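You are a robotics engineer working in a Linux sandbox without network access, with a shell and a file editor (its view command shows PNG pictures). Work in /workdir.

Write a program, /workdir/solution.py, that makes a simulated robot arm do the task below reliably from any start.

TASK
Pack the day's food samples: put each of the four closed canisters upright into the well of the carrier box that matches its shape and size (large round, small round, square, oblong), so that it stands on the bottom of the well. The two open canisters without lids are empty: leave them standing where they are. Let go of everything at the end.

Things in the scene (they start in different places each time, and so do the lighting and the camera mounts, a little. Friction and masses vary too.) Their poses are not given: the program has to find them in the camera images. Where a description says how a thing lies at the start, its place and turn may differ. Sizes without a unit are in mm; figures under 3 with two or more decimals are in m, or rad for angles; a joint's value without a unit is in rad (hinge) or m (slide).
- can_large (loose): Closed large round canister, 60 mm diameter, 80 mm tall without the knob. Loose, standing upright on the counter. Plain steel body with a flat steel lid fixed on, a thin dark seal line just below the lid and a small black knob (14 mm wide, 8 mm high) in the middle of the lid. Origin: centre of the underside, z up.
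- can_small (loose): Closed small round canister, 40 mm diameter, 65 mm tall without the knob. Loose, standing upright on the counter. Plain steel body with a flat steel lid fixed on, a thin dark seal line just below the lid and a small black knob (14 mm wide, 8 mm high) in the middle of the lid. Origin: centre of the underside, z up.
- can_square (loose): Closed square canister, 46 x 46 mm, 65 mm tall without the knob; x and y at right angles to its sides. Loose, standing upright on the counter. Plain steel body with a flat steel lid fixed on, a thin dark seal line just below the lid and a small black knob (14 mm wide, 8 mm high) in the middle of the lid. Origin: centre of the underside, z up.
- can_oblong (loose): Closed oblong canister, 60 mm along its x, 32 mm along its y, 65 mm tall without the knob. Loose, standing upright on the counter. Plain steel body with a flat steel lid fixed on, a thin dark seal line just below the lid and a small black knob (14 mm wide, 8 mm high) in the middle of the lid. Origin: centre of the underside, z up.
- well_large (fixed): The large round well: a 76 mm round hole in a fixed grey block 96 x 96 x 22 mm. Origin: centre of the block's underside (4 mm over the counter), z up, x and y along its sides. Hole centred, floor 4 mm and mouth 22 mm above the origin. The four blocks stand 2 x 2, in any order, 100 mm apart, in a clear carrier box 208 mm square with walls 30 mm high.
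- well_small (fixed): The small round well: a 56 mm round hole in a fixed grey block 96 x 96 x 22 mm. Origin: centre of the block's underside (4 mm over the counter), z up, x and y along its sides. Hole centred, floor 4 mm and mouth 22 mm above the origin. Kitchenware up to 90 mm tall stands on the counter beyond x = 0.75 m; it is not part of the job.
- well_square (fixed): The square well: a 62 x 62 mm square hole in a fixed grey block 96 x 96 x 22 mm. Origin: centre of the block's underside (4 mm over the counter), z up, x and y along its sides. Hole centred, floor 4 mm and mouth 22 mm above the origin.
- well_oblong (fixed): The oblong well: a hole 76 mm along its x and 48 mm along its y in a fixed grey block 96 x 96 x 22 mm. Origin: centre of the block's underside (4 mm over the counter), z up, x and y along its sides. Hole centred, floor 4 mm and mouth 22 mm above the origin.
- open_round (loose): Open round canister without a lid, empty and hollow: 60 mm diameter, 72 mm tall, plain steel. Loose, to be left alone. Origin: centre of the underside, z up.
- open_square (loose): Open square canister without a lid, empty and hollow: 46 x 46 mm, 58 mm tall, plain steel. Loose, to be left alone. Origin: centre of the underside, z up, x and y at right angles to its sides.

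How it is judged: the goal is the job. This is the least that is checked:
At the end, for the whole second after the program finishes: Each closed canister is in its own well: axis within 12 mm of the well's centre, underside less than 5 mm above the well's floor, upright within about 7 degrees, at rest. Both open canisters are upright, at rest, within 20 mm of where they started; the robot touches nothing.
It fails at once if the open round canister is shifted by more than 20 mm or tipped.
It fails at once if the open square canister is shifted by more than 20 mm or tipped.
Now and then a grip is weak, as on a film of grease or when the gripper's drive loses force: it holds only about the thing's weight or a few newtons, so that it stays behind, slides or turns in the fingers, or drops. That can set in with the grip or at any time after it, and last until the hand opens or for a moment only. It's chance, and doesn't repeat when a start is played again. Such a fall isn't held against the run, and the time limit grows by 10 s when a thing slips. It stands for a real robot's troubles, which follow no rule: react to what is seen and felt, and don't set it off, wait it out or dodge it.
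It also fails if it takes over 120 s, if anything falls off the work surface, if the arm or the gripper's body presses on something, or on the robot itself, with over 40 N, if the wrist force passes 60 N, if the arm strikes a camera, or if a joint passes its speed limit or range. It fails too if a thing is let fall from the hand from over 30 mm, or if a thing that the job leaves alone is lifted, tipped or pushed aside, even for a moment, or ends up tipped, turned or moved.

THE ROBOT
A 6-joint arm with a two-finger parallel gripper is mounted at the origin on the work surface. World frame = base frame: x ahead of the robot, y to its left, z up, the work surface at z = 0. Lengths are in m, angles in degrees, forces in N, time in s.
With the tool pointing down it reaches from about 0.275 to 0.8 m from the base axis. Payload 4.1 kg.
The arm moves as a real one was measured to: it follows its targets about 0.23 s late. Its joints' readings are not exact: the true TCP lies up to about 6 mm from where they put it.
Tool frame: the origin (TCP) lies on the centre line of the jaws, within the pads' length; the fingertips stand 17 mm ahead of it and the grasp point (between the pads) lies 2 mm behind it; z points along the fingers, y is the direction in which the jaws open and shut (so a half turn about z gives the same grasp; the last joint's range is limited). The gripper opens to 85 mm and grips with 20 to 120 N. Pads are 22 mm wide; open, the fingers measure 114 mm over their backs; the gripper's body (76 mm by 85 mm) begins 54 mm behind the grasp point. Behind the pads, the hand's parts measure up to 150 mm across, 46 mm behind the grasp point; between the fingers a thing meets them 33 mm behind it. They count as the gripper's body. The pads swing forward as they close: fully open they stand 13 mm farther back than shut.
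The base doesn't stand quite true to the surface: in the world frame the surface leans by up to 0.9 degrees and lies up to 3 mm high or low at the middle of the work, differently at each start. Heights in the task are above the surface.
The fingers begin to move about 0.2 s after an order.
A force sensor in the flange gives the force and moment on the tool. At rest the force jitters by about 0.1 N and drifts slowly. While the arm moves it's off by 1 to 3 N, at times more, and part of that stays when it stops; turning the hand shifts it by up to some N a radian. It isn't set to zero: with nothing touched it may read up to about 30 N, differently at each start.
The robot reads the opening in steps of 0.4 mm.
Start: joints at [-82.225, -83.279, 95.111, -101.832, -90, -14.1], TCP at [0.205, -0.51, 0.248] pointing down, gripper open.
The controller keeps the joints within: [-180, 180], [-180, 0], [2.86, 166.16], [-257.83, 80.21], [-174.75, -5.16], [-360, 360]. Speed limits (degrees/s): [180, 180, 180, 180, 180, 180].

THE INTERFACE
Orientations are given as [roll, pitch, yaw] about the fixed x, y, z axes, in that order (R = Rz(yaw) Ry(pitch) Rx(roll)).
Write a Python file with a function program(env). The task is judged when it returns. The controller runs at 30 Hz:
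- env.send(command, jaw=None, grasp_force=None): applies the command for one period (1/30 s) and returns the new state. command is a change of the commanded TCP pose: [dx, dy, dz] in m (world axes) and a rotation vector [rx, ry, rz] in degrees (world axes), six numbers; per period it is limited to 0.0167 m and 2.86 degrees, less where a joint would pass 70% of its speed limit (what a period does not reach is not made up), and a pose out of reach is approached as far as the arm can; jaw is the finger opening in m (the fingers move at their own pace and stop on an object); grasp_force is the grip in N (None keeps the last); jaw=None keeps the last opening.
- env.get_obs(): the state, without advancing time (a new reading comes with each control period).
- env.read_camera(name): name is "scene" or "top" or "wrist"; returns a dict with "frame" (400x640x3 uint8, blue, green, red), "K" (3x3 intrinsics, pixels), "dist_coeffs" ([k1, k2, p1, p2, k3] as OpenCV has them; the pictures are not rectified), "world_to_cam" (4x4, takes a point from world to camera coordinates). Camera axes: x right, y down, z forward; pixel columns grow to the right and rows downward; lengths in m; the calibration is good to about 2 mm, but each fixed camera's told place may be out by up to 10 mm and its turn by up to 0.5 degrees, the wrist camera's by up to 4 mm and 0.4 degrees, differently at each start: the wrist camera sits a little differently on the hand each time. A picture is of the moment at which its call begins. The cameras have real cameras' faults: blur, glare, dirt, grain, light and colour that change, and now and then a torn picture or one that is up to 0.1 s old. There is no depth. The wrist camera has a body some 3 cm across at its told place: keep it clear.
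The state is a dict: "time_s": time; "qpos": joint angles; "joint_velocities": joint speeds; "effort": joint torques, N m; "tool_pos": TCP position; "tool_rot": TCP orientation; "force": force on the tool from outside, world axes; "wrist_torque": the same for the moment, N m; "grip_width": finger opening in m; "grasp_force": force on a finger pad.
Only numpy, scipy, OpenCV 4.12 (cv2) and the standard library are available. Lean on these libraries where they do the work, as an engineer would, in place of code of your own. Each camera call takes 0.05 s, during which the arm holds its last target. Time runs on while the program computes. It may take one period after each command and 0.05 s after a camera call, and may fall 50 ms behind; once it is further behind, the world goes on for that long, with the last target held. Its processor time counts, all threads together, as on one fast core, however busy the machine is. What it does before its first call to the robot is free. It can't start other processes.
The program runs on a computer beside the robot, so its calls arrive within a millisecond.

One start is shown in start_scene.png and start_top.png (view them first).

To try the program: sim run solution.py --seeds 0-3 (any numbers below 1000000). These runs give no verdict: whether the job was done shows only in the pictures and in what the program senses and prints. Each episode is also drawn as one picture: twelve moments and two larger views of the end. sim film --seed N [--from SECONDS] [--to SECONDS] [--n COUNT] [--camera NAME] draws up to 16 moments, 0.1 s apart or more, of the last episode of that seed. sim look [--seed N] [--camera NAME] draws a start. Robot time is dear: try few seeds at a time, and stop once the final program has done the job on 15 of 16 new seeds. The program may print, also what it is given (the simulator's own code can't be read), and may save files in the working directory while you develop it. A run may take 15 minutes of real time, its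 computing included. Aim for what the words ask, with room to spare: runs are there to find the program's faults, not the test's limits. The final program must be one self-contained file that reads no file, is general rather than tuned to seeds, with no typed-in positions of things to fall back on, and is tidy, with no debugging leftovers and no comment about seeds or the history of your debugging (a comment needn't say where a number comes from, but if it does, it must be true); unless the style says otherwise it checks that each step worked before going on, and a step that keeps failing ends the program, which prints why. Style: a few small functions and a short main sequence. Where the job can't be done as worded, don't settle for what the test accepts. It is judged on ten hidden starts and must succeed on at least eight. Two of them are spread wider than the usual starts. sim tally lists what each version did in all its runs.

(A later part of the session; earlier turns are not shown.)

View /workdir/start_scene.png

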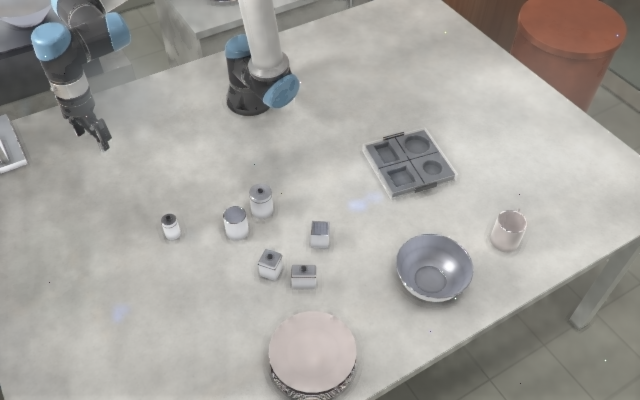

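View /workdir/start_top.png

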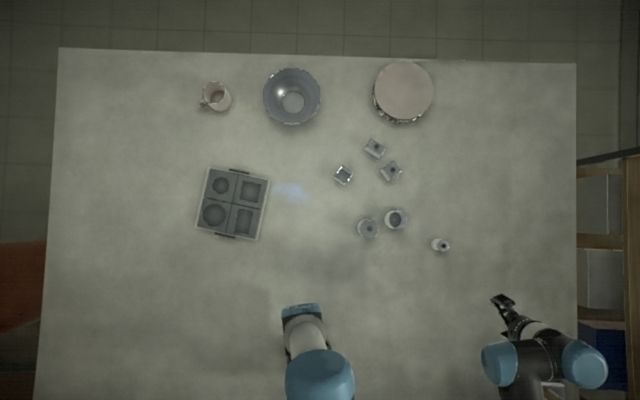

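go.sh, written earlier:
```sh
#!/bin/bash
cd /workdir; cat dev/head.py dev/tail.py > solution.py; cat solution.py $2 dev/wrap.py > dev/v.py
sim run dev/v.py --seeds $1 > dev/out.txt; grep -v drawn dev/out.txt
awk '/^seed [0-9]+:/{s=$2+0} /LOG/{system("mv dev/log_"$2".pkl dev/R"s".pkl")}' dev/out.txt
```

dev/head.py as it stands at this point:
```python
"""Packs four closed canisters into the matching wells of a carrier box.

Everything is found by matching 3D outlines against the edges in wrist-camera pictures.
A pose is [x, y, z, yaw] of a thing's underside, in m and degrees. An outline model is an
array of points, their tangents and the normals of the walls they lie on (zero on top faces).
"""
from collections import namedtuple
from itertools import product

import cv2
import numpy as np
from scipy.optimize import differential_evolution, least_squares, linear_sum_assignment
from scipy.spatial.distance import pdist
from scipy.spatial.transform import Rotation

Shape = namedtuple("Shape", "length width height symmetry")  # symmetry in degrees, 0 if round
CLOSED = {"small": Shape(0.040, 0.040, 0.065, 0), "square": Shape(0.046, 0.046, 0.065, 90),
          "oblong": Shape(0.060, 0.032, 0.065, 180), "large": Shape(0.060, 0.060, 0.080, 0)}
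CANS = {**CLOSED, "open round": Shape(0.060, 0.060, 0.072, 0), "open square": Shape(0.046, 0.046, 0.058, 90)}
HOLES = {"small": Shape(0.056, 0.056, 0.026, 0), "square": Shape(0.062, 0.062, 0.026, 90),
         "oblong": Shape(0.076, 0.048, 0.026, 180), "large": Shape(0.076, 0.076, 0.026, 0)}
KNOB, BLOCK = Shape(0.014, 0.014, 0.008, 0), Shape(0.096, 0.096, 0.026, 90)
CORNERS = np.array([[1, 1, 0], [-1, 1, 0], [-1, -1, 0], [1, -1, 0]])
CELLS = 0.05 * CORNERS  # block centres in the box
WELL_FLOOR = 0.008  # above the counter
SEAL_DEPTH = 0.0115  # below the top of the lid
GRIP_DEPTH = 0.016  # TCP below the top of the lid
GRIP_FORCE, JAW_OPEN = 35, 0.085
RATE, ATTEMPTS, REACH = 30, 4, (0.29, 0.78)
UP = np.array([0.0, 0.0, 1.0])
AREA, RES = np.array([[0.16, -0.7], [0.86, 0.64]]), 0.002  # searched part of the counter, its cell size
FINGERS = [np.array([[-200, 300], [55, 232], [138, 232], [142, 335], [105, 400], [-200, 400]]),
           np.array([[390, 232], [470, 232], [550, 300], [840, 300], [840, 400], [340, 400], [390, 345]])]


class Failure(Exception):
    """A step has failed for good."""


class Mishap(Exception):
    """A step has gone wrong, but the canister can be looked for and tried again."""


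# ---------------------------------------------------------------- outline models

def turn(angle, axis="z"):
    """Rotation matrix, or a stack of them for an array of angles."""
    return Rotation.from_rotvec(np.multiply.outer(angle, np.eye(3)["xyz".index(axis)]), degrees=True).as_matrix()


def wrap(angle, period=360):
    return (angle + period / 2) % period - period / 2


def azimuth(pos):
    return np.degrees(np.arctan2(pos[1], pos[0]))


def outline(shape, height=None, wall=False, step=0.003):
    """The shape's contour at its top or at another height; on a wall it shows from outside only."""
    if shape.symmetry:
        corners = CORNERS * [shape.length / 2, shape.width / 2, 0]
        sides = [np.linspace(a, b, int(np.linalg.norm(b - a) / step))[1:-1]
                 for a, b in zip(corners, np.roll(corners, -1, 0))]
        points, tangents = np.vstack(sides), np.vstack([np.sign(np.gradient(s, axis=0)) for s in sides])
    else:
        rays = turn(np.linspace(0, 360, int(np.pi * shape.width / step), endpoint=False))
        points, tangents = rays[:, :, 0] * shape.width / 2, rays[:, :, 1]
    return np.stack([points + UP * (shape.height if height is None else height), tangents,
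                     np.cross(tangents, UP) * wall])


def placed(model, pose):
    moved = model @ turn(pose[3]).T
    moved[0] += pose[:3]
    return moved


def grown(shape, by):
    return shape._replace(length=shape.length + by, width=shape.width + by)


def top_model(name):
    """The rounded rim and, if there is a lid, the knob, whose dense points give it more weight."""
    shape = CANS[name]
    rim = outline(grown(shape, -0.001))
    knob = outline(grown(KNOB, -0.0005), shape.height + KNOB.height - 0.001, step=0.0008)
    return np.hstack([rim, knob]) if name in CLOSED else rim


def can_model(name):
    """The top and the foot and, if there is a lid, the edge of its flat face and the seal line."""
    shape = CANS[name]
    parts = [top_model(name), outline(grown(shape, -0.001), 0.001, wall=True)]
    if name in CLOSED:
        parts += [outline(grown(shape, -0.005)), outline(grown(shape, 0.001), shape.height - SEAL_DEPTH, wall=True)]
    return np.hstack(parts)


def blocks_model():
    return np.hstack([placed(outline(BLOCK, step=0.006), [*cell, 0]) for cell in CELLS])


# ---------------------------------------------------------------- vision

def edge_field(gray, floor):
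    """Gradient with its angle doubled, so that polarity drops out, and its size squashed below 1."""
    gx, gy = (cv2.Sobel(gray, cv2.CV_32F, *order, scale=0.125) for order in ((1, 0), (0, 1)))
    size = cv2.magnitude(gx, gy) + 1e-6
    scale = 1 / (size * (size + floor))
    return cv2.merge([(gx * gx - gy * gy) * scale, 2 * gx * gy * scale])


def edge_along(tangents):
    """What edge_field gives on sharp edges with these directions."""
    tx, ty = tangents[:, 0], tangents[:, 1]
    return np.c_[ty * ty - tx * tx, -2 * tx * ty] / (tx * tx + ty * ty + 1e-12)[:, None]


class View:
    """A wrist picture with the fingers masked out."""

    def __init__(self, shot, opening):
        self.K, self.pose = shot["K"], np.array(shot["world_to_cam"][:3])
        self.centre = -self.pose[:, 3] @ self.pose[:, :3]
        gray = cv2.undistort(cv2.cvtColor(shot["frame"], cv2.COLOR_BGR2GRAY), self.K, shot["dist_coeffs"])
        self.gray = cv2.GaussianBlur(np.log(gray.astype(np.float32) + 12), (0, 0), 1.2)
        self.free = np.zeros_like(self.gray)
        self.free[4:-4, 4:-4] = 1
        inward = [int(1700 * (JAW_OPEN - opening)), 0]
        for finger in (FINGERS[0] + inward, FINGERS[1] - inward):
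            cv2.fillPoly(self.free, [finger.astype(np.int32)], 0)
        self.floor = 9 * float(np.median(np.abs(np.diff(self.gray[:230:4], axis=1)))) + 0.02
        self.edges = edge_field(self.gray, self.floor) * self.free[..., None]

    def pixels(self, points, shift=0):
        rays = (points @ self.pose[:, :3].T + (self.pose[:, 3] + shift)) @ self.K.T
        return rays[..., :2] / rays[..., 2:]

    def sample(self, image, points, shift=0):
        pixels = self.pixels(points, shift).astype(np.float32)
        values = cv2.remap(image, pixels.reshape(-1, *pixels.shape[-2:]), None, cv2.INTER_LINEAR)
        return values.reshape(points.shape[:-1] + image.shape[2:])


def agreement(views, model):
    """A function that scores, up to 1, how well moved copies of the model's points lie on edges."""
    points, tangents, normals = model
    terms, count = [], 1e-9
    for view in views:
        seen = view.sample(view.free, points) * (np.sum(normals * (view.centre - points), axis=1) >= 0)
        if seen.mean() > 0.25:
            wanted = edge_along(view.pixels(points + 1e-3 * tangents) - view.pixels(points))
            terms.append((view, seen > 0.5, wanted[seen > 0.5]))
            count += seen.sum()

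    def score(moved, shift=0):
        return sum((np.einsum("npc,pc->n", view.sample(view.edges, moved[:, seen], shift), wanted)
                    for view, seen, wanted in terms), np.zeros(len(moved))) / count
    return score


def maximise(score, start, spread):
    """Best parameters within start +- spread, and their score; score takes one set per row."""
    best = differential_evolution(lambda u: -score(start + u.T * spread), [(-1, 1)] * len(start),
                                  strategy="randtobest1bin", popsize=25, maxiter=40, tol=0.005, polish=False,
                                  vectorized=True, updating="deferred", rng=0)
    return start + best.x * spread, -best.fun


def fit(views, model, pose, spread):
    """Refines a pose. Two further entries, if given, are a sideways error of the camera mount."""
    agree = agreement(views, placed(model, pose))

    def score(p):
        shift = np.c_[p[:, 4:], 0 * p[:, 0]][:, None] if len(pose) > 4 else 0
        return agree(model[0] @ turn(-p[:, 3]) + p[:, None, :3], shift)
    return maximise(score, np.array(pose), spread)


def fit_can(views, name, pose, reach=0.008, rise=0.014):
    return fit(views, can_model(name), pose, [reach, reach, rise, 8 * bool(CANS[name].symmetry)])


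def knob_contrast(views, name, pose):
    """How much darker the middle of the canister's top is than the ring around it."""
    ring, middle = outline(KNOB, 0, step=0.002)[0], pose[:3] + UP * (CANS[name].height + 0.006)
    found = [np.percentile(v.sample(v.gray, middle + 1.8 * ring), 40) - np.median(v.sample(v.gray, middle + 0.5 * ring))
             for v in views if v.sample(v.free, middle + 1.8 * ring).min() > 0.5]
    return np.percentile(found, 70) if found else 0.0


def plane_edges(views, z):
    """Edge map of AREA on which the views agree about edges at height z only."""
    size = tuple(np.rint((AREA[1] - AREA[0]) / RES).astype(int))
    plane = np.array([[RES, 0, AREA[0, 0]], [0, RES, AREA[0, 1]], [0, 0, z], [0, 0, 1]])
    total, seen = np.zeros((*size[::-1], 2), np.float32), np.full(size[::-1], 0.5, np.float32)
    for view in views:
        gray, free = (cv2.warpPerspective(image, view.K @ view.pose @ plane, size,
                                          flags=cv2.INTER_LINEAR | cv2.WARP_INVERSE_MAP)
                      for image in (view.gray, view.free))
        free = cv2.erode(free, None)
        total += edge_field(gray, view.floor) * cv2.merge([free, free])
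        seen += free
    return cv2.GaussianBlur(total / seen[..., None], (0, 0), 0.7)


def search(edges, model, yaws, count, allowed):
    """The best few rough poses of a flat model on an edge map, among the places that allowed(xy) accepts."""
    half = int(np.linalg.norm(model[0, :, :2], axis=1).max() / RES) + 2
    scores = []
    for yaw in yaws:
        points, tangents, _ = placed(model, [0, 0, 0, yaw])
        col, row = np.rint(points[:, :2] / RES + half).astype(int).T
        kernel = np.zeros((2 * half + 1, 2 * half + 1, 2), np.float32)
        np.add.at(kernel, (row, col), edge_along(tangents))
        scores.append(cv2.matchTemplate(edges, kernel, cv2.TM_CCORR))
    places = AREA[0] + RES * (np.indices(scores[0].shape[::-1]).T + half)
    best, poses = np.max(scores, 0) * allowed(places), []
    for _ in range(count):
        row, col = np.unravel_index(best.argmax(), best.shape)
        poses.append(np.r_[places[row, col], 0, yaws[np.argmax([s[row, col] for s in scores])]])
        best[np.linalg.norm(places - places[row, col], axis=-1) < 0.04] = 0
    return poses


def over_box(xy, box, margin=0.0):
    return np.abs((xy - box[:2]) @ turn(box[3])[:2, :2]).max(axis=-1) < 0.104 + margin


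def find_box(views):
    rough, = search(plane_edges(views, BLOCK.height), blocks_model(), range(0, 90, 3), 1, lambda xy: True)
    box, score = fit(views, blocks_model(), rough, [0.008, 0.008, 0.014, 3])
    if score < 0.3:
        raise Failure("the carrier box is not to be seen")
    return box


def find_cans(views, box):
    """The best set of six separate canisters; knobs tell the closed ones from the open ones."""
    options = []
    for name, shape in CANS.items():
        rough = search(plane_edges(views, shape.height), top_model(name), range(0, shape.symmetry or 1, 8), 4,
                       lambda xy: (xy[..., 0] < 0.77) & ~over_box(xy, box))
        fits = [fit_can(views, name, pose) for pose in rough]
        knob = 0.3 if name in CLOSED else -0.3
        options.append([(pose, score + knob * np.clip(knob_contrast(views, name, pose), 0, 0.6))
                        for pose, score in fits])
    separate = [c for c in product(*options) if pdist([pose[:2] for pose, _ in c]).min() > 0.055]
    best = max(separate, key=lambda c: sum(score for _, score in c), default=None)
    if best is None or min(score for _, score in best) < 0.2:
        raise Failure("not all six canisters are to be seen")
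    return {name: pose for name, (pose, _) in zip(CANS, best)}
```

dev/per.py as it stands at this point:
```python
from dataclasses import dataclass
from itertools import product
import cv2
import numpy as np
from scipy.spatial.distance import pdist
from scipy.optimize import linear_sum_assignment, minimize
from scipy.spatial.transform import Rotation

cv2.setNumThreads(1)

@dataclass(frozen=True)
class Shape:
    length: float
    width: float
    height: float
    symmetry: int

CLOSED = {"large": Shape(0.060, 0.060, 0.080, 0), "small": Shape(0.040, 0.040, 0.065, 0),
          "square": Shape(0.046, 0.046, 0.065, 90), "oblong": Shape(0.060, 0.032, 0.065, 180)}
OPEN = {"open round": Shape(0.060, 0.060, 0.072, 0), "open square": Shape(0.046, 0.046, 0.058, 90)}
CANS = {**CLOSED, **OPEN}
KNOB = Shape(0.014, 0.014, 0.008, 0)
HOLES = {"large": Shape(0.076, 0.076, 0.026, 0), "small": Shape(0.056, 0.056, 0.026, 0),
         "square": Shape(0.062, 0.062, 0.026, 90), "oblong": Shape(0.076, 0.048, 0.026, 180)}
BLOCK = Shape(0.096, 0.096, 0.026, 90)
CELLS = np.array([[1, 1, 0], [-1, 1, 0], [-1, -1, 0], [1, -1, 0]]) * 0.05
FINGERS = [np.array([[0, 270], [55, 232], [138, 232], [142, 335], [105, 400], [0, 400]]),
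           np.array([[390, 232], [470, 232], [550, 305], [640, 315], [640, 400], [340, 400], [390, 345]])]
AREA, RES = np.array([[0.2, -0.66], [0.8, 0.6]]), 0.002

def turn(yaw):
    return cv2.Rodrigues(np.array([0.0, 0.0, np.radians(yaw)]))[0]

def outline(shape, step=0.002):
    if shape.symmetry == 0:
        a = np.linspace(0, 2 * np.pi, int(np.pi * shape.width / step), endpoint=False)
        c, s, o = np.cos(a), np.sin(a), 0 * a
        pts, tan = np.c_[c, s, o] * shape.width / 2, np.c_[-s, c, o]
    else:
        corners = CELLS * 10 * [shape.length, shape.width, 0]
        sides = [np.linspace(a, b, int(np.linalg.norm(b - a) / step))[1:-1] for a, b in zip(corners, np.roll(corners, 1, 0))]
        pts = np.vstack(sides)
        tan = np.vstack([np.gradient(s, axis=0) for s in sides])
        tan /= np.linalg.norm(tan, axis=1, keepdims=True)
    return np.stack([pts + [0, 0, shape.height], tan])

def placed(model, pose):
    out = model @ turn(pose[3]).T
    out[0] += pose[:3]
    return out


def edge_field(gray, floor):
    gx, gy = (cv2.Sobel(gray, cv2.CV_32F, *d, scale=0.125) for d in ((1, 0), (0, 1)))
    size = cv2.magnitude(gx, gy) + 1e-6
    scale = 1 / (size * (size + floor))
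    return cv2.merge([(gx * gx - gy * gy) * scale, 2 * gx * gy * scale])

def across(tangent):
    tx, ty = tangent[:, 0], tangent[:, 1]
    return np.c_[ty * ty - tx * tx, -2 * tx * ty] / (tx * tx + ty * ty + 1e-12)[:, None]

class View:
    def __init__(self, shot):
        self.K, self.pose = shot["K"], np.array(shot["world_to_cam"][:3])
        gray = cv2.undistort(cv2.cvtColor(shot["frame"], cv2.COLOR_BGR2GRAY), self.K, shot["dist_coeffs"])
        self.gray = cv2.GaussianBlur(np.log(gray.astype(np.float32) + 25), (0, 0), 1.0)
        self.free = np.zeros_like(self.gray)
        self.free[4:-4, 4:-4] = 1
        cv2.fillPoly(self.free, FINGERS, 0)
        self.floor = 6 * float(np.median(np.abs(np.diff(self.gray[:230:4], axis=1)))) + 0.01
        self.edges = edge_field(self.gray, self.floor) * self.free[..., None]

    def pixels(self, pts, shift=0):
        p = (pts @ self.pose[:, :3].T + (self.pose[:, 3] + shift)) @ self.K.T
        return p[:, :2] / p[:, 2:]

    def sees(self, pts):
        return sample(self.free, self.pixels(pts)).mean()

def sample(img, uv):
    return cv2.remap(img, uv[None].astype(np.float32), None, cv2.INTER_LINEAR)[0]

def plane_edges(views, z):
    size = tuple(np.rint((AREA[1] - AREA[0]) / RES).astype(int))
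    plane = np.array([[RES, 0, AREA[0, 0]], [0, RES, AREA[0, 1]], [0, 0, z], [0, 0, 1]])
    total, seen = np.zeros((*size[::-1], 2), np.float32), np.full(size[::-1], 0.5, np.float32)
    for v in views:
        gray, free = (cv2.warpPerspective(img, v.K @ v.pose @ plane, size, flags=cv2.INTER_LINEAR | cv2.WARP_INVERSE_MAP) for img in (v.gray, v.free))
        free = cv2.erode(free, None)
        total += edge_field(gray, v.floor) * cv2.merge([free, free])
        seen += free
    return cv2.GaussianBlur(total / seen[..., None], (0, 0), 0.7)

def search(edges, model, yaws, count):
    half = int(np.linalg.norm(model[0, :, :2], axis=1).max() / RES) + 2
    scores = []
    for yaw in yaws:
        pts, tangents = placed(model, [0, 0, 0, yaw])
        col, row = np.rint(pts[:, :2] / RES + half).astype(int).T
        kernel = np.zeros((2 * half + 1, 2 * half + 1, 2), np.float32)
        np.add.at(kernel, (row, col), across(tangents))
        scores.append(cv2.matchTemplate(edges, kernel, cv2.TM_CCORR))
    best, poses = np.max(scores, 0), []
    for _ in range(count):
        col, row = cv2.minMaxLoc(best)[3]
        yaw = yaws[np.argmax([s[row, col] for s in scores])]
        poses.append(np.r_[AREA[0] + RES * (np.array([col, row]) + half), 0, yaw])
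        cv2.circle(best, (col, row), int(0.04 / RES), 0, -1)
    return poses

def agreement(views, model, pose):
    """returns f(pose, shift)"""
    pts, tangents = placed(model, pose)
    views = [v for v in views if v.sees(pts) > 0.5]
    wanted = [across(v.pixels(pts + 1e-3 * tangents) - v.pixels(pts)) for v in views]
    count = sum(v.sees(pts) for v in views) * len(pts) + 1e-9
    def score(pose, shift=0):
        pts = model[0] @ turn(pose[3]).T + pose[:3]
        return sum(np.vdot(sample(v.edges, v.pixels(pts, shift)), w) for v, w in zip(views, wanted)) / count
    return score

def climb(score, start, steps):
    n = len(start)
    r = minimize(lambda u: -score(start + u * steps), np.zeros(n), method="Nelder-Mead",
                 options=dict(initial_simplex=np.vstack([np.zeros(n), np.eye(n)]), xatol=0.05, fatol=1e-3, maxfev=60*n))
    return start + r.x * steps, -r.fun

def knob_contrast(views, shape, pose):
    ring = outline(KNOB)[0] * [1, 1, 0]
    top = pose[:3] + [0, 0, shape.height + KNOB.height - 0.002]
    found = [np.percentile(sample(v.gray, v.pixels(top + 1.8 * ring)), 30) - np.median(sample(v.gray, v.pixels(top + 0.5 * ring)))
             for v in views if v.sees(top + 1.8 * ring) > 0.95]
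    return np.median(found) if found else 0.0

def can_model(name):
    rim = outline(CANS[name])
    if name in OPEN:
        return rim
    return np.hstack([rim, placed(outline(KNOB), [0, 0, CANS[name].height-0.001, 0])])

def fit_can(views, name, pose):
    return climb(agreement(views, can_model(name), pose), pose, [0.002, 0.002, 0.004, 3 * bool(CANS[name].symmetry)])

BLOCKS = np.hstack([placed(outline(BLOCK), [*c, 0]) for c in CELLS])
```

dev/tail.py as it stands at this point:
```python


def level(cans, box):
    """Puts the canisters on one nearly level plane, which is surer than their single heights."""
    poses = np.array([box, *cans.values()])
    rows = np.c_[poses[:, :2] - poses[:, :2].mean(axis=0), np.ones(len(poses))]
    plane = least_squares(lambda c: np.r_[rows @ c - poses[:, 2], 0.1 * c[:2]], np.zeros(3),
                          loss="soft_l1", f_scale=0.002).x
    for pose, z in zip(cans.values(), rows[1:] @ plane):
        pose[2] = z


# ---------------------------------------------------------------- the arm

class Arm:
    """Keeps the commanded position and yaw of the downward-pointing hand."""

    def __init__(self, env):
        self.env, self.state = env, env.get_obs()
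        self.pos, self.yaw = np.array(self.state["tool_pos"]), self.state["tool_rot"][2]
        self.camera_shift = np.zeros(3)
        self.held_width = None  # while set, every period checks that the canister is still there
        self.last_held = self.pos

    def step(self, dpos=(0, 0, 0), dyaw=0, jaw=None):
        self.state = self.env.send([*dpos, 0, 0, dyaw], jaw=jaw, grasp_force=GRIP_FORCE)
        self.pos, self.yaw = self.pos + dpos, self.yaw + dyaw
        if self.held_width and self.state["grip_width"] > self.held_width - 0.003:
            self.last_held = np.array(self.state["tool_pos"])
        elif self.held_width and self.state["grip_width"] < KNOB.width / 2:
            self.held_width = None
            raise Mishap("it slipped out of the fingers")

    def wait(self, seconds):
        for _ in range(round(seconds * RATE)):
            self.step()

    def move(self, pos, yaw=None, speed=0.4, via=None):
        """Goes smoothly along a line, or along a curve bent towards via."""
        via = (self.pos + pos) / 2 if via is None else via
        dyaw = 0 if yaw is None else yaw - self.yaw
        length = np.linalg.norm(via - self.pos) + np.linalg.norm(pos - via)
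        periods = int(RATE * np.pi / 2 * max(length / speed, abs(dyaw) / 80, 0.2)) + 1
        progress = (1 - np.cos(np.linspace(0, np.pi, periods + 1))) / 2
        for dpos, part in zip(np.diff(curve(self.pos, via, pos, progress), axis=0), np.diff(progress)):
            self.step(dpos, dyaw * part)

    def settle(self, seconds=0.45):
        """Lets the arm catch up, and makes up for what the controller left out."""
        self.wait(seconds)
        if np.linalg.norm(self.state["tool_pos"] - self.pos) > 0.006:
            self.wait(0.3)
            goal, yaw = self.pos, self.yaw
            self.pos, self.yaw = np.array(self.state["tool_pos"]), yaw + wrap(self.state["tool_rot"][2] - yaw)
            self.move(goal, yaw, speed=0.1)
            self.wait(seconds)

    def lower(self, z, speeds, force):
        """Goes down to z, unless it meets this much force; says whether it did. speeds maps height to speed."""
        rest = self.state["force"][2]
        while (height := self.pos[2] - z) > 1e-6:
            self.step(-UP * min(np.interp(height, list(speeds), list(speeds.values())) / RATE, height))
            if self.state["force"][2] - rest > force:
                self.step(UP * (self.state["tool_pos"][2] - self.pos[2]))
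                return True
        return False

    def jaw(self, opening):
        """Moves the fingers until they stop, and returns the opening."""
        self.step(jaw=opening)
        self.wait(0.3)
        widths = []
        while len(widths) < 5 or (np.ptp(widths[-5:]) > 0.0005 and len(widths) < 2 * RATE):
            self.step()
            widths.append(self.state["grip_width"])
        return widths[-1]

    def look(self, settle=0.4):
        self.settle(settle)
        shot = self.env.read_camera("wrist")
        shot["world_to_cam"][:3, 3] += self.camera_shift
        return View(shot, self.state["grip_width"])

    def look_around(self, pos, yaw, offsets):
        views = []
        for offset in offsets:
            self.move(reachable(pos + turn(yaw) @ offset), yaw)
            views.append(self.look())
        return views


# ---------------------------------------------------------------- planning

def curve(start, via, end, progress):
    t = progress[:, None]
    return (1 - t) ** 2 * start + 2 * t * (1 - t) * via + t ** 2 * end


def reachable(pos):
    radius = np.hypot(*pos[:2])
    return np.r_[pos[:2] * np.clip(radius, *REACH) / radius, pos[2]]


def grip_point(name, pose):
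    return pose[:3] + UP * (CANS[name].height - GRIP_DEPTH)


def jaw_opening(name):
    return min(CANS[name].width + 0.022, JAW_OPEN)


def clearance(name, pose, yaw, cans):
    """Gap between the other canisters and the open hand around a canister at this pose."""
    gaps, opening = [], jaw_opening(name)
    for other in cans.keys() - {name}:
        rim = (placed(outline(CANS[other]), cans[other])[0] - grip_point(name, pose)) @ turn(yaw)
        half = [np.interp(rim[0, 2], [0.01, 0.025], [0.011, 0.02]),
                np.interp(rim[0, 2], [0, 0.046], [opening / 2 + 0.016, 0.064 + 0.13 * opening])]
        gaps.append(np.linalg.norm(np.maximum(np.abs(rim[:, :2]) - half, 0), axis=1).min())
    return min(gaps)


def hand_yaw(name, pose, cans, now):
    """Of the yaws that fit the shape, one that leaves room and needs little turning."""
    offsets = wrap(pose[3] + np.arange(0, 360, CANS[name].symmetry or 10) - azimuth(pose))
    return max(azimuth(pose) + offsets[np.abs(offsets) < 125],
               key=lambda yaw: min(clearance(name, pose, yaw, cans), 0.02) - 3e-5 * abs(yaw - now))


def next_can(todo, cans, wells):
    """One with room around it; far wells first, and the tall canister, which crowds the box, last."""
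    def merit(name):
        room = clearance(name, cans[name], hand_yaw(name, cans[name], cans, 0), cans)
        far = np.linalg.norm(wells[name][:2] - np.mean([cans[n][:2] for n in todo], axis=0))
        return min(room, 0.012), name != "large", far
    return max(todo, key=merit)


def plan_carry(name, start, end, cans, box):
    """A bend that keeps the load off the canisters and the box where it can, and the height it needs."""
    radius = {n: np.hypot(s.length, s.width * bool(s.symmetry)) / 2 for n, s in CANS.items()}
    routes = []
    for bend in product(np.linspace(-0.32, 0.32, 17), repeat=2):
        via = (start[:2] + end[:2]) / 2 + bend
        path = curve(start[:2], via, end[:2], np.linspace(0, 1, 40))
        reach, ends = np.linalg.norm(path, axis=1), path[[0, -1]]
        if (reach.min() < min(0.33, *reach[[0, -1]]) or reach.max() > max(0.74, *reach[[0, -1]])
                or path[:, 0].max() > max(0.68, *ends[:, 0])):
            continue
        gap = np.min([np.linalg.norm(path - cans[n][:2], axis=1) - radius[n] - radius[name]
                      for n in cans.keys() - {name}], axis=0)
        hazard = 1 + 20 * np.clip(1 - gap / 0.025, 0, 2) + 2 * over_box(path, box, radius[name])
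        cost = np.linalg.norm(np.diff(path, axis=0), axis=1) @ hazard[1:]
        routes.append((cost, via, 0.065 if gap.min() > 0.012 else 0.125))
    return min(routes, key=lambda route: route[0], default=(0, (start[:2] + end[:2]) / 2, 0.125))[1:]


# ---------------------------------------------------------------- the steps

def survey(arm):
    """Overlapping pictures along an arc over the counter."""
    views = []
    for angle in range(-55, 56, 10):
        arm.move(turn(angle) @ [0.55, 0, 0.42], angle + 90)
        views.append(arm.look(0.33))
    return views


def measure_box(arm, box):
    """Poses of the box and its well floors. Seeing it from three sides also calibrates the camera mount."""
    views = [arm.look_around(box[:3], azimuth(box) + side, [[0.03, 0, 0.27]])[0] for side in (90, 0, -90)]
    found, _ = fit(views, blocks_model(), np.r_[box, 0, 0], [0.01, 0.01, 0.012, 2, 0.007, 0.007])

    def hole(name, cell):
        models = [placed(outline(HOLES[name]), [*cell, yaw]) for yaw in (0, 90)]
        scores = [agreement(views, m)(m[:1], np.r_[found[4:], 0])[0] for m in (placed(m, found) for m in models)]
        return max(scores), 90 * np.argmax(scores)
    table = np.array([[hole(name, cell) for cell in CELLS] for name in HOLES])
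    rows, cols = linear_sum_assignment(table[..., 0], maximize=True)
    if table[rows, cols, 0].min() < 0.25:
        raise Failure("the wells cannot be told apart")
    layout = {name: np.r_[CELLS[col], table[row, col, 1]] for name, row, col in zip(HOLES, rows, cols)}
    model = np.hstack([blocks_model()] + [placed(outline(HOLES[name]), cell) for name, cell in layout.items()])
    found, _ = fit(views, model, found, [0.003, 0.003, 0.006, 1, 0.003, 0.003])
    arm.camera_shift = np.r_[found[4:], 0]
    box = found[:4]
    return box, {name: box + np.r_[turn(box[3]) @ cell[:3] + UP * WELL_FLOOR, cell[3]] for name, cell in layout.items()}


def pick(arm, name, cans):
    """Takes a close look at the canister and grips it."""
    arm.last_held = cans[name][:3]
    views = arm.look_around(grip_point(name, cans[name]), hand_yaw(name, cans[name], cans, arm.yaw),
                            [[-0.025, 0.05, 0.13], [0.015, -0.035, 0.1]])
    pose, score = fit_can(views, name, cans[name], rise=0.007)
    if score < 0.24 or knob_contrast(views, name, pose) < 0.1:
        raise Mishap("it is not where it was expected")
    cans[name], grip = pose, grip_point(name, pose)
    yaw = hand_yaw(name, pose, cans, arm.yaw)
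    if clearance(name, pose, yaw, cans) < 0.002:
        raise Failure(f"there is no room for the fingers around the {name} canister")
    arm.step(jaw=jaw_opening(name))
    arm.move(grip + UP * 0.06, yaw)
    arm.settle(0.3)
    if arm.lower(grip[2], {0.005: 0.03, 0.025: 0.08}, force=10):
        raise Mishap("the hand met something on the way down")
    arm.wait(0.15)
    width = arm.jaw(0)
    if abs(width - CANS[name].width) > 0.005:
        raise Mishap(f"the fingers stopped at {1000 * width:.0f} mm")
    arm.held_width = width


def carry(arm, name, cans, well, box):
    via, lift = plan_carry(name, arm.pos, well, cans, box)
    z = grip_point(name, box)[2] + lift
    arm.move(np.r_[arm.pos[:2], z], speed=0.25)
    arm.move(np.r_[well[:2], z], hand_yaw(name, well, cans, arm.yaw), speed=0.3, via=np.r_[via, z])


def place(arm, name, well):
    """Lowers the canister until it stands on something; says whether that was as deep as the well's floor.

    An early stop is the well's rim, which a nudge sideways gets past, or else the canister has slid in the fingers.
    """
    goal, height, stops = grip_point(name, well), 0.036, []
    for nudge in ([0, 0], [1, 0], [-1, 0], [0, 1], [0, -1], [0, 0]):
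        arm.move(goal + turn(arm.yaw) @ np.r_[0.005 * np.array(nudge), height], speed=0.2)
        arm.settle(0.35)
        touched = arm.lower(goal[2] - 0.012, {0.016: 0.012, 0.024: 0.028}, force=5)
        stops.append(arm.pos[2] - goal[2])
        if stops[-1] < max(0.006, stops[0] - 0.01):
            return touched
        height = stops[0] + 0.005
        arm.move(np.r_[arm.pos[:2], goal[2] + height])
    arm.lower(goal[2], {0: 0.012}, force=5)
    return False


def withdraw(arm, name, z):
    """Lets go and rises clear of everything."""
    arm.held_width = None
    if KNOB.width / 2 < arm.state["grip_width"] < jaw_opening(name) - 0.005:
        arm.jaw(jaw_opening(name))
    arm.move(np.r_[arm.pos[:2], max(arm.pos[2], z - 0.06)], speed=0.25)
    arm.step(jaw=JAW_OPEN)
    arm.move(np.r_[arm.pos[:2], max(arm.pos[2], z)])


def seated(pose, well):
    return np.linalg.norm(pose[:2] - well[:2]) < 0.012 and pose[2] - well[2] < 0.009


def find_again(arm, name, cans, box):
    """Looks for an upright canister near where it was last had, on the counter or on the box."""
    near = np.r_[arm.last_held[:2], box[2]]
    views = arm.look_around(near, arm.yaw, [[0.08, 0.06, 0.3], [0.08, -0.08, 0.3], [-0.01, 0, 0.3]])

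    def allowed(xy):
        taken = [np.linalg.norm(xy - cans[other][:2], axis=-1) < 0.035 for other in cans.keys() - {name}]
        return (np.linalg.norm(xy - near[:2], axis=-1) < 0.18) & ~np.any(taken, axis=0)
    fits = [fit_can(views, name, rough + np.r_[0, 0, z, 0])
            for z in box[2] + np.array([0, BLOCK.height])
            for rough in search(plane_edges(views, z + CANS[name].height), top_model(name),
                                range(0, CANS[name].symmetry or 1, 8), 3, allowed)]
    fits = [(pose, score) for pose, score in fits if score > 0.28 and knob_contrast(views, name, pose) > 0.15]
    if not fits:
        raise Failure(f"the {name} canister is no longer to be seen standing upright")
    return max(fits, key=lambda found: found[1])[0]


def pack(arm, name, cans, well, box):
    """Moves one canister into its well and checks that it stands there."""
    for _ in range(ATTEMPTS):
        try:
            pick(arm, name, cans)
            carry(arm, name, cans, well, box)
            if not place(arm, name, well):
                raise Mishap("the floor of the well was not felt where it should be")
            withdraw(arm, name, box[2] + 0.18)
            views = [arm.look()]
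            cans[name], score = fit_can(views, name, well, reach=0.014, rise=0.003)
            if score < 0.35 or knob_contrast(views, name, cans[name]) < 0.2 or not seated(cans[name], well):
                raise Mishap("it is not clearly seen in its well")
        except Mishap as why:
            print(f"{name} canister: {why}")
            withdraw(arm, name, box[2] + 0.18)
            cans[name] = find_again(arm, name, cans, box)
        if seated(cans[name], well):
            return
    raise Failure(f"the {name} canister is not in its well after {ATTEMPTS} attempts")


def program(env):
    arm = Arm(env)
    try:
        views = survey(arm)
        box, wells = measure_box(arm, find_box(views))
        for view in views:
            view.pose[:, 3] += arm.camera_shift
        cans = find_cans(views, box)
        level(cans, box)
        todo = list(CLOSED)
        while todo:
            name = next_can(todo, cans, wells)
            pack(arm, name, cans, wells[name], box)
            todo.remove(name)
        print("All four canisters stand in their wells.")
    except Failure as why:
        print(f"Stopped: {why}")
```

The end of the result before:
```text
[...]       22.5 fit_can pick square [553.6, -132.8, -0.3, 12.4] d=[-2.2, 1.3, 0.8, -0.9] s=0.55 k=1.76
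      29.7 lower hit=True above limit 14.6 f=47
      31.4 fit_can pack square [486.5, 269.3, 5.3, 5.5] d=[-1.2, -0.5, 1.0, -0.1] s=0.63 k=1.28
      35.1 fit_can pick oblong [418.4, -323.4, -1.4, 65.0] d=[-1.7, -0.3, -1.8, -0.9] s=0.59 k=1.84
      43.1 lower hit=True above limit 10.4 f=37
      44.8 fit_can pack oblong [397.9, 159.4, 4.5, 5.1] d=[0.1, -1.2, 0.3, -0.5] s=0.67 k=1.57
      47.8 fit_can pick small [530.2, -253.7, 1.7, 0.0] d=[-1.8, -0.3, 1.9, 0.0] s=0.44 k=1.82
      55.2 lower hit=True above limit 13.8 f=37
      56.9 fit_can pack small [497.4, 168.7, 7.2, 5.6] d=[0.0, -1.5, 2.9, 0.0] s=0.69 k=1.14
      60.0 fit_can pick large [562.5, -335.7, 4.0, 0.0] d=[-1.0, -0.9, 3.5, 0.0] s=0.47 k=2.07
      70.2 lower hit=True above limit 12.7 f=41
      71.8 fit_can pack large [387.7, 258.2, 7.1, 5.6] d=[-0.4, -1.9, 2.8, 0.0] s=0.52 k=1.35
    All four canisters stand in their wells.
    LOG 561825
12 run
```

```bash
cd /workdir/dev; tail -3 out.txt; cat > t7.py <<'E'
import head,pickle,sys
from head import *
from multiprocessing import Pool
cv2.setNumThreads(1)
def f(s):
    S,l=pickle.load(open(f'R{s}.pkl','rb')); V=[View(x,.085) for x in S[:12]]
    box=find_box(V); bs=fit(V,blocks_model(),box,[0,0,0,0])[1]; opts=[]
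    for name,shape in CANS.items():
        rough=search(plane_edges(V,shape.height),top_model(name),range(0,shape.symmetry or 1,8),4,lambda xy:(xy[...,0]<.77)&~over_box(xy,box))
        opts.append([(p,sc,knob_contrast(V,name,p),i) for i,(p,sc) in enumerate(fit_can(V,name,p) for p in rough)])
    out=f'{s} box {bs:.2f}'
    for w,cl in((.3,.6),(.15,1.5)):
        sep=[c for c in product(*opts) if pdist([o[0][:2] for o in c]).min()>.055]
        tot=lambda c:sum(o[1]+(w if i<4 else -w)*np.clip(o[2],0,cl) for i,o in enumerate(c))
        sep.sort(key=tot,reverse=True); b=sep[0]
        alt=next(c for c in sep if max(np.linalg.norm(x[0][:2]-y[0][:2]) for x,y in zip(b,c))>.02)
        out+=f' | margin {tot(b)-tot(alt):.2f} {[n for n,x,y in zip(CANS,b,alt) if x is not y]} ranks {[o[3] for o in b]}'
    return out
with Pool(4) as p: print('\n'.join(p.map(f,[12]+list(range(14,31)))))
E
OMP_NUM_THREADS=1 python3 t7.py
```

```bash
cd /workdir; cp $(ls -t pics/film_*_24.png | head -1) dev/f.png
```

View /workdir/dev/f.png

```text
seed 29 drawn, picture: /workdir/pics/film_46_29.png
seed 30 drawn, picture: /workdir/pics/film_46_30.png
12 run
12 box 0.60 | margin 0.34 ['open round'] ranks [0, 0, 0, 0, 0, 0] | margin 0.28 ['large', 'open round'] ranks [0, 0, 0, 0, 0, 0]
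14 box 0.67 | margin 0.28 ['small', 'square'] ranks [0, 0, 0, 0, 0, 0] | margin 0.28 ['small', 'square'] ranks [0, 0, 0, 0, 0, 0]
15 box 0.67 | margin 0.28 ['open square'] ranks [0, 0, 0, 0, 0, 0] | margin 0.27 ['open square'] ranks [0, 0, 0, 0, 0, 0]
16 box 0.63 | margin 0.20 ['large', 'open round'] ranks [0, 0, 0, 0, 0, 0] | margin 0.30 ['small', 'square'] ranks [0, 0, 0, 0, 0, 0]
17 box 0.71 | margin 0.34 ['small', 'square'] ranks [0, 0, 0, 0, 0, 0] | margin 0.34 ['small', 'square'] ranks [0, 0, 0, 0, 0, 0]
18 box 0.59 | margin 0.26 ['small', 'square'] ranks [1, 0, 0, 0, 0, 0] | margin 0.26 ['small', 'square'] ranks [1, 0, 0, 0, 0, 0]
19 box 0.65 | margin 0.23 ['open square'] ranks [0, 0, 0, 0, 0, 0] | margin 0.23 ['open square'] ranks [0, 0, 0, 0, 0, 0]
20 box 0.51 | margin 0.19 ['small', 'square'] ranks [0, 0, 0, 0, 0, 0] | margin 0.19 ['small', 'square'] ranks [0, 0, 0, 0, 0, 0]
21 box 0.57 | margin 0.16 ['open square'] ranks [0, 0, 0, 0, 0, 0] | margin 0.16 ['open square'] ranks [0, 0, 0, 0, 0, 0]
22 box 0.59 | margin 0.14 ['large', 'open round'] ranks [0, 0, 1, 0, 1, 0] | margin 0.07 ['large', 'open round'] ranks [0, 0, 1, 0, 1, 0]
23 box 0.76 | margin 0.11 ['large', 'open round'] ranks [1, 0, 0, 0, 0, 0] | margin 0.21 ['large', 'open round'] ranks [1, 0, 0, 0, 0, 0]
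24 box 0.73 | margin 0.18 ['open square'] ranks [0, 0, 0, 0, 0, 1] | margin 0.20 ['open square'] ranks [0, 0, 0, 0, 0, 1]
25 box 0.67 | margin 0.31 ['small', 'square'] ranks [0, 0, 0, 0, 0, 0] | margin 0.31 ['small', 'square'] ranks [0, 0, 0, 0, 0, 0]
26 box 0.58 | margin 0.15 ['open square'] ranks [0, 0, 0, 0, 0, 0] | margin 0.20 ['open square'] ranks [0, 0, 0, 0, 0, 0]
27 box 0.67 | margin 0.22 ['small', 'square'] ranks [1, 0, 0, 0, 0, 0] | margin 0.20 ['small', 'square'] ranks [1, 0, 0, 0, 0, 0]
28 box 0.56 | margin 0.22 ['small', 'square'] ranks [0, 0, 0, 0, 0, 0] | margin 0.20 ['small', 'square'] ranks [0, 0, 0, 0, 0, 0]
29 box 0.50 | margin 0.17 ['small', 'square'] ranks [0, 0, 0, 0, 0, 0] | margin 0.17 ['small', 'square'] ranks [0, 0, 0, 0, 0, 0]
30 box 0.65 | margin 0.26 ['small', 'square'] ranks [0, 0, 0, 0, 0, 0] | margin 0.26 ['small', 'square'] ranks [0, 0, 0, 0, 0, 0]
```

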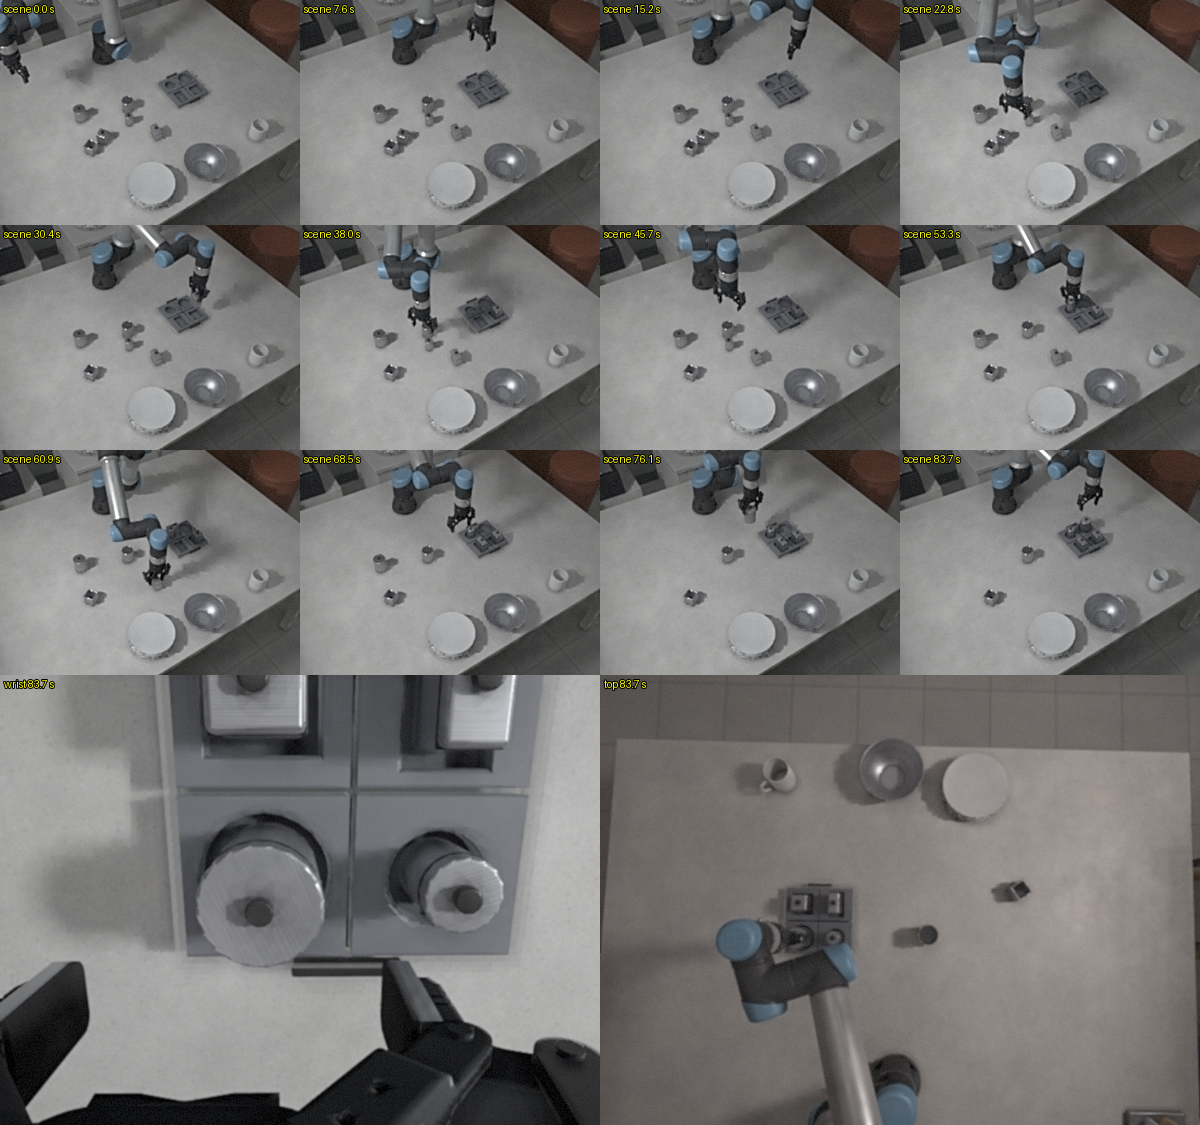

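```bash
cd /workdir/dev; python3 - <<'E'
s=open('head.py').read()
a=s.index('def find_cans')
s=s[:a]+'''def find_cans(views, box):
    """The best set of six separate canisters; knobs and heights tell the closed ones from the open ones."""
    options = []
    for name, shape in CANS.items():
        rough = search(plane_edges(views, shape.height), top_model(name), range(0, shape.symmetry or 1, 8), 4,
                       lambda xy: (xy[..., 0] < KITCHENWARE_X + 0.02) & ~over_box(xy, box))
        fits = [fit_can(views, name, pose) for pose in rough]
        knob = 0.3 if name in CLOSED else -0.3
        options.append([np.r_[pose, score, knob * np.tanh(max(knob_contrast(views, name, pose), 0))]
                        for pose, score in fits])
    sets = [c for c in map(np.array, product(*options)) if pdist(c[:, :2]).min() > 0.055]
    best = max(sets, key=lambda c: c[:, 4:].sum() - 5 * np.abs(c[:, 2] - np.median(c[:, 2])).sum(), default=None)
    if best is None or best[:, 4].min() < 0.22:
        raise Failure("not all six canisters are to be seen")
    return dict(zip(CANS, best[:, :4]))
'''
a=s.index('def turn'); b=s.index('def wrap')
s=s[:a]+'''def turn(yaw):
    """Rotation matrix about z, or a stack of them for an array of yaws."""
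    return Rotation.from_rotvec(np.multiply.outer(yaw, UP), degrees=True).as_matrix()


'''+s[b:]
s=s.replace('''GRIP_FORCE, JAW_OPEN = 35, 0.085
RATE, ATTEMPTS, REACH = 30, 4, (0.29, 0.78)
''','''KITCHENWARE_X = 0.75
GRIP_FORCE, JAW_OPEN = 35, 0.085
RATE = 30  # control periods per second
REACH = (0.29, 0.78)
ATTEMPTS = 4  # per canister
''').replace("FINGERS = [","# Where the open fingers hide the wrist picture, in pixels.\nFINGERS = [")
open('head.py','w').write(s)
s=open('tail.py').read()
s=s.replace('''    offsets = wrap(pose[3] + np.arange(0, 360, CANS[name].symmetry or 10) - azimuth(pose))
    return max(azimuth(pose) + offsets[np.abs(offsets) < 125],
               key=lambda yaw: min(clearance(name, pose, yaw, cans), 0.02) - 3e-5 * abs(yaw - now))
''','''    def merit(yaw):
        overhang = max(pose[0] + 0.075 * abs(turn(yaw)[0, 1]) - KITCHENWARE_X, 0)
        return min(clearance(name, pose, yaw, cans), 0.02) - 0.4 * overhang - 3e-5 * abs(yaw - now)
    offsets = wrap(pose[3] + np.arange(0, 360, CANS[name].symmetry or 10) - azimuth(pose))
    return max(azimuth(pose) + offsets[np.abs(offsets) < 125], key=merit)
''').replace("max(0.68, *ends","max(KITCHENWARE_X - 0.07, *ends")
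a=s.index('def find_again'); b=s.index('def pack')
s=s[:a]+'''def find_again(arm, name, cans, box):
    """Looks for the canister standing near where it was last had, on the counter or on the box."""
    near = np.r_[arm.last_held[:2], box[2]]

    def allowed(xy):
        taken = [np.linalg.norm(xy - cans[other][:2], axis=-1) < 0.035 for other in cans.keys() - {name}]
        return (np.linalg.norm(xy - near[:2], axis=-1) < 0.18) & ~np.any(taken, axis=0)
    for yaw in (arm.yaw, arm.yaw + np.copysign(90, azimuth(near) - arm.yaw)):
        views = arm.look_around(near, yaw, [[0.08, 0.06, 0.3], [0.08, -0.08, 0.3], [-0.01, 0, 0.3]])
        fits = [fit_can(views, name, rough + np.r_[0, 0, z, 0])
                for z in (box[2], box[2] + BLOCK.height)
                for rough in search(plane_edges(views, z + CANS[name].height), top_model(name),
                                    range(0, CANS[name].symmetry or 1, 8), 3, allowed)]
        pose, score = max(fits, key=lambda found: found[1])
        if score > 0.28 and knob_contrast(views, name, pose) > 0.1:
            return pose
    raise Failure(f"the {name} canister is no longer to be seen standing upright")


'''+s[b:]
s=s.replace("def carry(arm, name, cans, well, box):\n",'def carry(arm, name, cans, well, box):\n    """Lifts the canister and brings it over its well."""\n')
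open('tail.py','w').write(s)
s=open('t7.py').read()
s=s.replace("for w,cl in((.3,.6),(.15,1.5)):","for w,cl in((.3,.6),):").replace("np.clip(o[2],0,cl) for i,o in enumerate(c))","np.tanh(max(o[2],0)) for i,o in enumerate(c))-5*np.abs((z:=np.array([o[0][2] for o in c]))-np.median(z)).sum()")
open('t7.py','w').write(s)
E
OMP_NUM_THREADS=1 python3 t7.py
cat > inject.py <<'E'

_n={'carry':0,'place':0,'pick':0}
_carry,_place,_pick=carry,place,pick
def carry(arm,name,cans,well,box):
    _n['carry']+=1
    if _n['carry']==1:   # low drop while moving
        via,lift=plan_carry(name,arm.pos,well,cans,box); z=arm.pos[2]+0.022
        if lift<.1:
            arm.move(np.r_[arm.pos[:2],z]); st=arm.step; p0=arm.pos.copy(); done=[]
            def step(dpos=(0,0,0),dyaw=0,jaw=None):
                d=np.linalg.norm(arm.pos-p0)
                if d>.035 and not done: done.append(0); jaw=arm.state['grip_width']+.01; print('INJECT drop')
                if done:
                    done[0]+=1
                    if done[0]>5: dpos=np.array(dpos)+[0,0,.008]
                    if done[0]==14: jaw=0
                st(dpos,dyaw,jaw)
            arm.step=step
            try: arm.move(np.r_[well[:2],z],speed=.3,via=np.r_[via,z])
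            finally: del arm.step
    _carry(arm,name,cans,well,box)
def place(arm,name,well):
    _n['place']+=1
    if _n['place']==2: print('INJECT offset'); well=well+np.r_[turn(arm.yaw)@[0.011,0,0],0]
    if _n['place']==3:
        print('INJECT slid 15 (well raised)'); well=well-[0,0,.015,0]
    return _place(arm,name,well)
E
./go.sh 31-33 dev/inject.py | cut -c1-250
```

```text
12 box 0.60 | margin 0.39 ['open round'] ranks [0, 0, 0, 0, 0, 0]
14 box 0.67 | margin 0.28 ['small', 'square'] ranks [0, 0, 0, 0, 0, 0]
15 box 0.67 | margin 0.30 ['small', 'square'] ranks [0, 0, 0, 0, 0, 0]
16 box 0.63 | margin 0.32 ['small', 'square'] ranks [0, 0, 0, 0, 0, 0]
17 box 0.71 | margin 0.36 ['small', 'square'] ranks [0, 0, 0, 0, 0, 0]
18 box 0.59 | margin 0.25 ['small', 'square'] ranks [1, 0, 0, 0, 0, 0]
19 box 0.65 | margin 0.25 ['open square'] ranks [0, 0, 0, 0, 0, 0]
20 box 0.51 | margin 0.23 ['small', 'square'] ranks [0, 0, 0, 0, 0, 0]
21 box 0.57 | margin 0.16 ['open square'] ranks [0, 0, 0, 0, 0, 0]
22 box 0.59 | margin 0.22 ['large', 'open round'] ranks [0, 0, 1, 0, 1, 0]
23 box 0.76 | margin 0.19 ['large', 'open round'] ranks [1, 0, 0, 0, 0, 0]
24 box 0.73 | margin 0.24 ['open square'] ranks [0, 0, 0, 0, 0, 1]
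25 box 0.67 | margin 0.34 ['small', 'square'] ranks [0, 0, 0, 0, 0, 0]
26 box 0.58 | margin 0.15 ['open square'] ranks [0, 0, 0, 0, 0, 0]
27 box 0.67 | margin 0.19 ['small', 'square'] ranks [1, 0, 0, 0, 0, 0]
28 box 0.56 | margin 0.24 ['small', 'square'] ranks [0, 0, 0, 0, 0, 0]
29 box 0.50 | margin 0.16 ['small', 'square'] ranks [0, 0, 0, 0, 0, 0]
30 box 0.65 | margin 0.24 ['small', 'square'] ranks [0, 0, 0, 0, 0, 0]
seed 31: ran (107.2 s, 4.65 s of it while the program computed)
  peaks (forces smoothed over 0.04 s; joint_speed as a share of its limit): {'wrist_N': 29.4, 'joint_speed': 0.64}
  printed:
      18.3 measure_box box [643.1, 55.9, 7.0, 88.2] -> [640.1, 51.2, 8.8, 88.5] shift [5.1, -3.4, 0.0]
      18.3 find_cans small [673.3, -180.4, 9.8, 0.0] 0.42 k1.4; square [494.5, -206.8, -0.2, 42.7] 0.47 k2.2; oblong [516.4, -383.0, -0.2, 93.1] 0.44 k2.1; large [437.2, -442.5, 2.2, 0.0] 0.41 k1.9; open round [572.4, -143.2, 7.5, 0.0] 0.39 k0.0; ope
      22.8 fit_can pick small [673.8, -182.0, 8.6, 0.0] d=[0.6, -1.7, 1.0, 0.0] s=0.39 k=1.30
    INJECT drop
    small canister: it slipped out of the fingers
      30.5 find_again [658.9, -118.4, 5.8, 0.0] lost at [619.3, 6.0, 154.9]
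      33.2 fit_can pick small [659.1, -117.1, 8.5, 0.0] d=[0.1, 1.3, 2.7, 0.0] s=0.41 k=1.61
      39.9 lower hit=True above limit 11.5 f=38
      41.6 fit_can pack small [592.3, 102.4, 16.8, 178.5] d=[0.8, -0.2, -0.0, 0.0] s=0.48 k=1.69
      44.2 fit_can pick square [493.3, -204.6, 3.1, 42.7] d=[-1.2, 2.2, -1.8, 0.0] s=0.44 k=1.39
    INJECT offset
      51.7 lower hit=True above limit 30.1 f=40
      53.1 lower hit=True above limit 30.4 f=40
      55.5 lower hit=True above limit 12.3 f=39
      57.2 fit_can pack square [693.2, 0.1, 13.8, 90.7] d=[4.5, 0.1, -3.0, 2.3] s=0.56 k=1.84
      60.5 fit_can pick large [436.5, -440.7, 2.4, 0.0] d=[-0.6, 1.9, 0.4, 0.0] s=0.39 k=1.32
    large canister: it slipped out of the fingers
      67.4 find_again [436.9, -441.2, 3.4, 0.0] lost at [436.6, -440.8, 94.0]
      69.5 fit_can pick large [436.3, -440.6, 1.8, 0.0] d=[-0.6, 0.5, -1.5, 0.0] s=0.39 k=1.35
    INJECT slid 15 (well raised)
      78.4 lower hit=True above limit 24.4 f=44
      79.8 lower hit=True above limit 24.7 f=43
      81.2 lower hit=True above limit 24.3 f=44
      82.6 lower hit=True above limit 24.6 f=43
      84.1 lower hit=True above limit 24.4 f=44
      85.5 lower hit=True above limit 24.4 f=44
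      86.5 lower hit=True above limit 12.7 f=42
    large canister: the floor of the well was not felt where it should be
      90.7 find_again [588.8, 2.0, 12.3, 0.0] lost at [588.8, 2.6, 78.5]
      94.1 fit_can pick oblong [516.6, -379.1, -0.1, 92.8] d=[0.2, 3.9, -3.8, -0.3] s=0.41 k=1.12
     104.0 lower hit=True above limit 8.1 f=37
     105.7 fit_can pack oblong [690.5, 100.7, 13.9, 178.8] d=[-0.9, 0.8, -2.9, 0.3] s=0.66 k=2.04
    All four canisters stand in their wells.
    LOG 417318
seed 32: ran (76.32 s, 4.87 s of it while the program computed)
  peaks (forces smoothed over 0.04 s; joint_speed as a share of its limit): {'wrist_N': 38.34, 'joint_speed': 0.41}
  printed:
      17.1 measure_box box [400.4, 306.9, 5.2, 79.7] -> [401.9, 305.7, 4.8, 79.8] shift [-0.2, -1.5, 0.0]
      17.1 find_cans small [454.8, -214.1, -0.7, 0.0] 0.48 k1.9; square [599.1, -70.9, 5.1, 25.0] 0.55 k2.1; oblong [425.6, -426.0, 2.8, 115.5] 0.57 k1.8; large [546.4, -336.4, 6.7, 0.0] 0.53 k1.8; open round [634.5, -376.0, -11.6, 0.0] 0.66 k0.0; op
      23.5 fit_can pick oblong [426.6, -424.2, 5.3, 115.1] d=[1.0, 1.7, 3.7, -0.4] s=0.59 k=1.16
    INJECT drop
    oblong canister: it slipped out of the fingers
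      31.5 find_again [410.4, -385.8, 1.1, 112.8] lost at [390.4, -307.1, 152.2]
      34.3 fit_can pick oblong [410.4, -385.7, 3.5, 112.4] d=[-0.1, 0.1, 2.4, -0.4] s=0.59 k=1.20
      43.9 lower hit=True above limit 10.0 f=37
      45.7 fit_can pack oblong [362.0, 362.8, 14.0, 169.5] d=[0.4, -1.0, 1.1, -0.3] s=0.69 k=1.79
      48.8 fit_can pick square [599.6, -70.1, 7.1, 25.5] d=[0.5, 0.8, 4.1, 0.4] s=0.58 k=1.56
    INJECT offset
      56.1 lower hit=True above limit 31.0 f=39
      57.6 lower hit=True above limit 29.0 f=42
      59.3 lower hit=True above limit 25.6 f=46
      60.9 lower hit=True above limit 26.2 f=47
      62.5 lower hit=True above limit 26.1 f=47
      64.2 lower hit=True above limit 26.2 f=47
      65.6 lower hit=True above limit 14.5 f=45
    square canister: the floor of the well was not felt where it should be
    Stopped: the square canister is no longer to be seen standing upright
    LOG 696996
seed 33: ran (80.18 s, 5.09 s of it while the program computed)
  peaks (forces smoothed over 0.04 s; joint_speed as a share of its limit): {'wrist_N': 27.13, 'joint_speed': 0.5}
  printed:
      17.4 measure_box box [535.7, 292.2, -1.2, 76.0] -> [537.7, 287.7, 2.9, 75.9] shift [0.3, -5.9, 0.0]
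      17.4 find_cans small [494.7, -366.0, 0.4, 0.0] 0.44 k2.1; square [414.1, -213.1, 0.8, 92.3] 0.54 k2.1; oblong [555.8, -248.9, 1.0, 32.0] 0.51 k2.0; large [334.7, -378.6, 4.5, 0.0] 0.49 k1.6; open round [439.5, -92.7, -2.9, 0.0] 0.60 k-0.0; open
      23.4 fit_can pick oblong [555.4, -246.5, 2.6, 32.1] d=[-0.4, 2.4, 2.2, 0.1] s=0.62 k=1.97
    INJECT drop
    oblong canister: it slipped out of the fingers
      31.6 find_again [597.5, -243.6, -0.8, 27.0] lost at [628.3, -234.2, 148.0]
      37.3 fit_can pick oblong [596.5, -243.9, 3.1, 27.3] d=[-1.0, -0.3, 3.9, 0.2] s=0.62 k=2.05
      46.9 lower hit=True above limit 11.3 f=36
      48.6 fit_can pack oblong [502.8, 347.1, 13.9, 164.9] d=[1.4, -1.3, 2.9, -1.0] s=0.69 k=1.11
      52.1 fit_can pick square [413.7, -212.1, 4.0, 91.9] d=[-0.4, 1.0, 2.4, -0.4] s=0.56 k=1.90
    INJECT offset
      61.4 lower hit=True above limit 26.6 f=38
      62.8 lower hit=True above limit 27.0 f=38
      64.2 lower hit=True above limit 26.4 f=38
      65.7 lower hit=True above limit 26.7 f=39
      67.1 lower hit=True above limit 26.7 f=39
      68.5 lower hit=True above limit 26.7 f=39
      69.5 lower hit=True above limit 15.0 f=37
    square canister: the floor of the well was not felt where it should be
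    Stopped: the square canister is no longer to be seen standing upright
    LOG 479494
3 run
```

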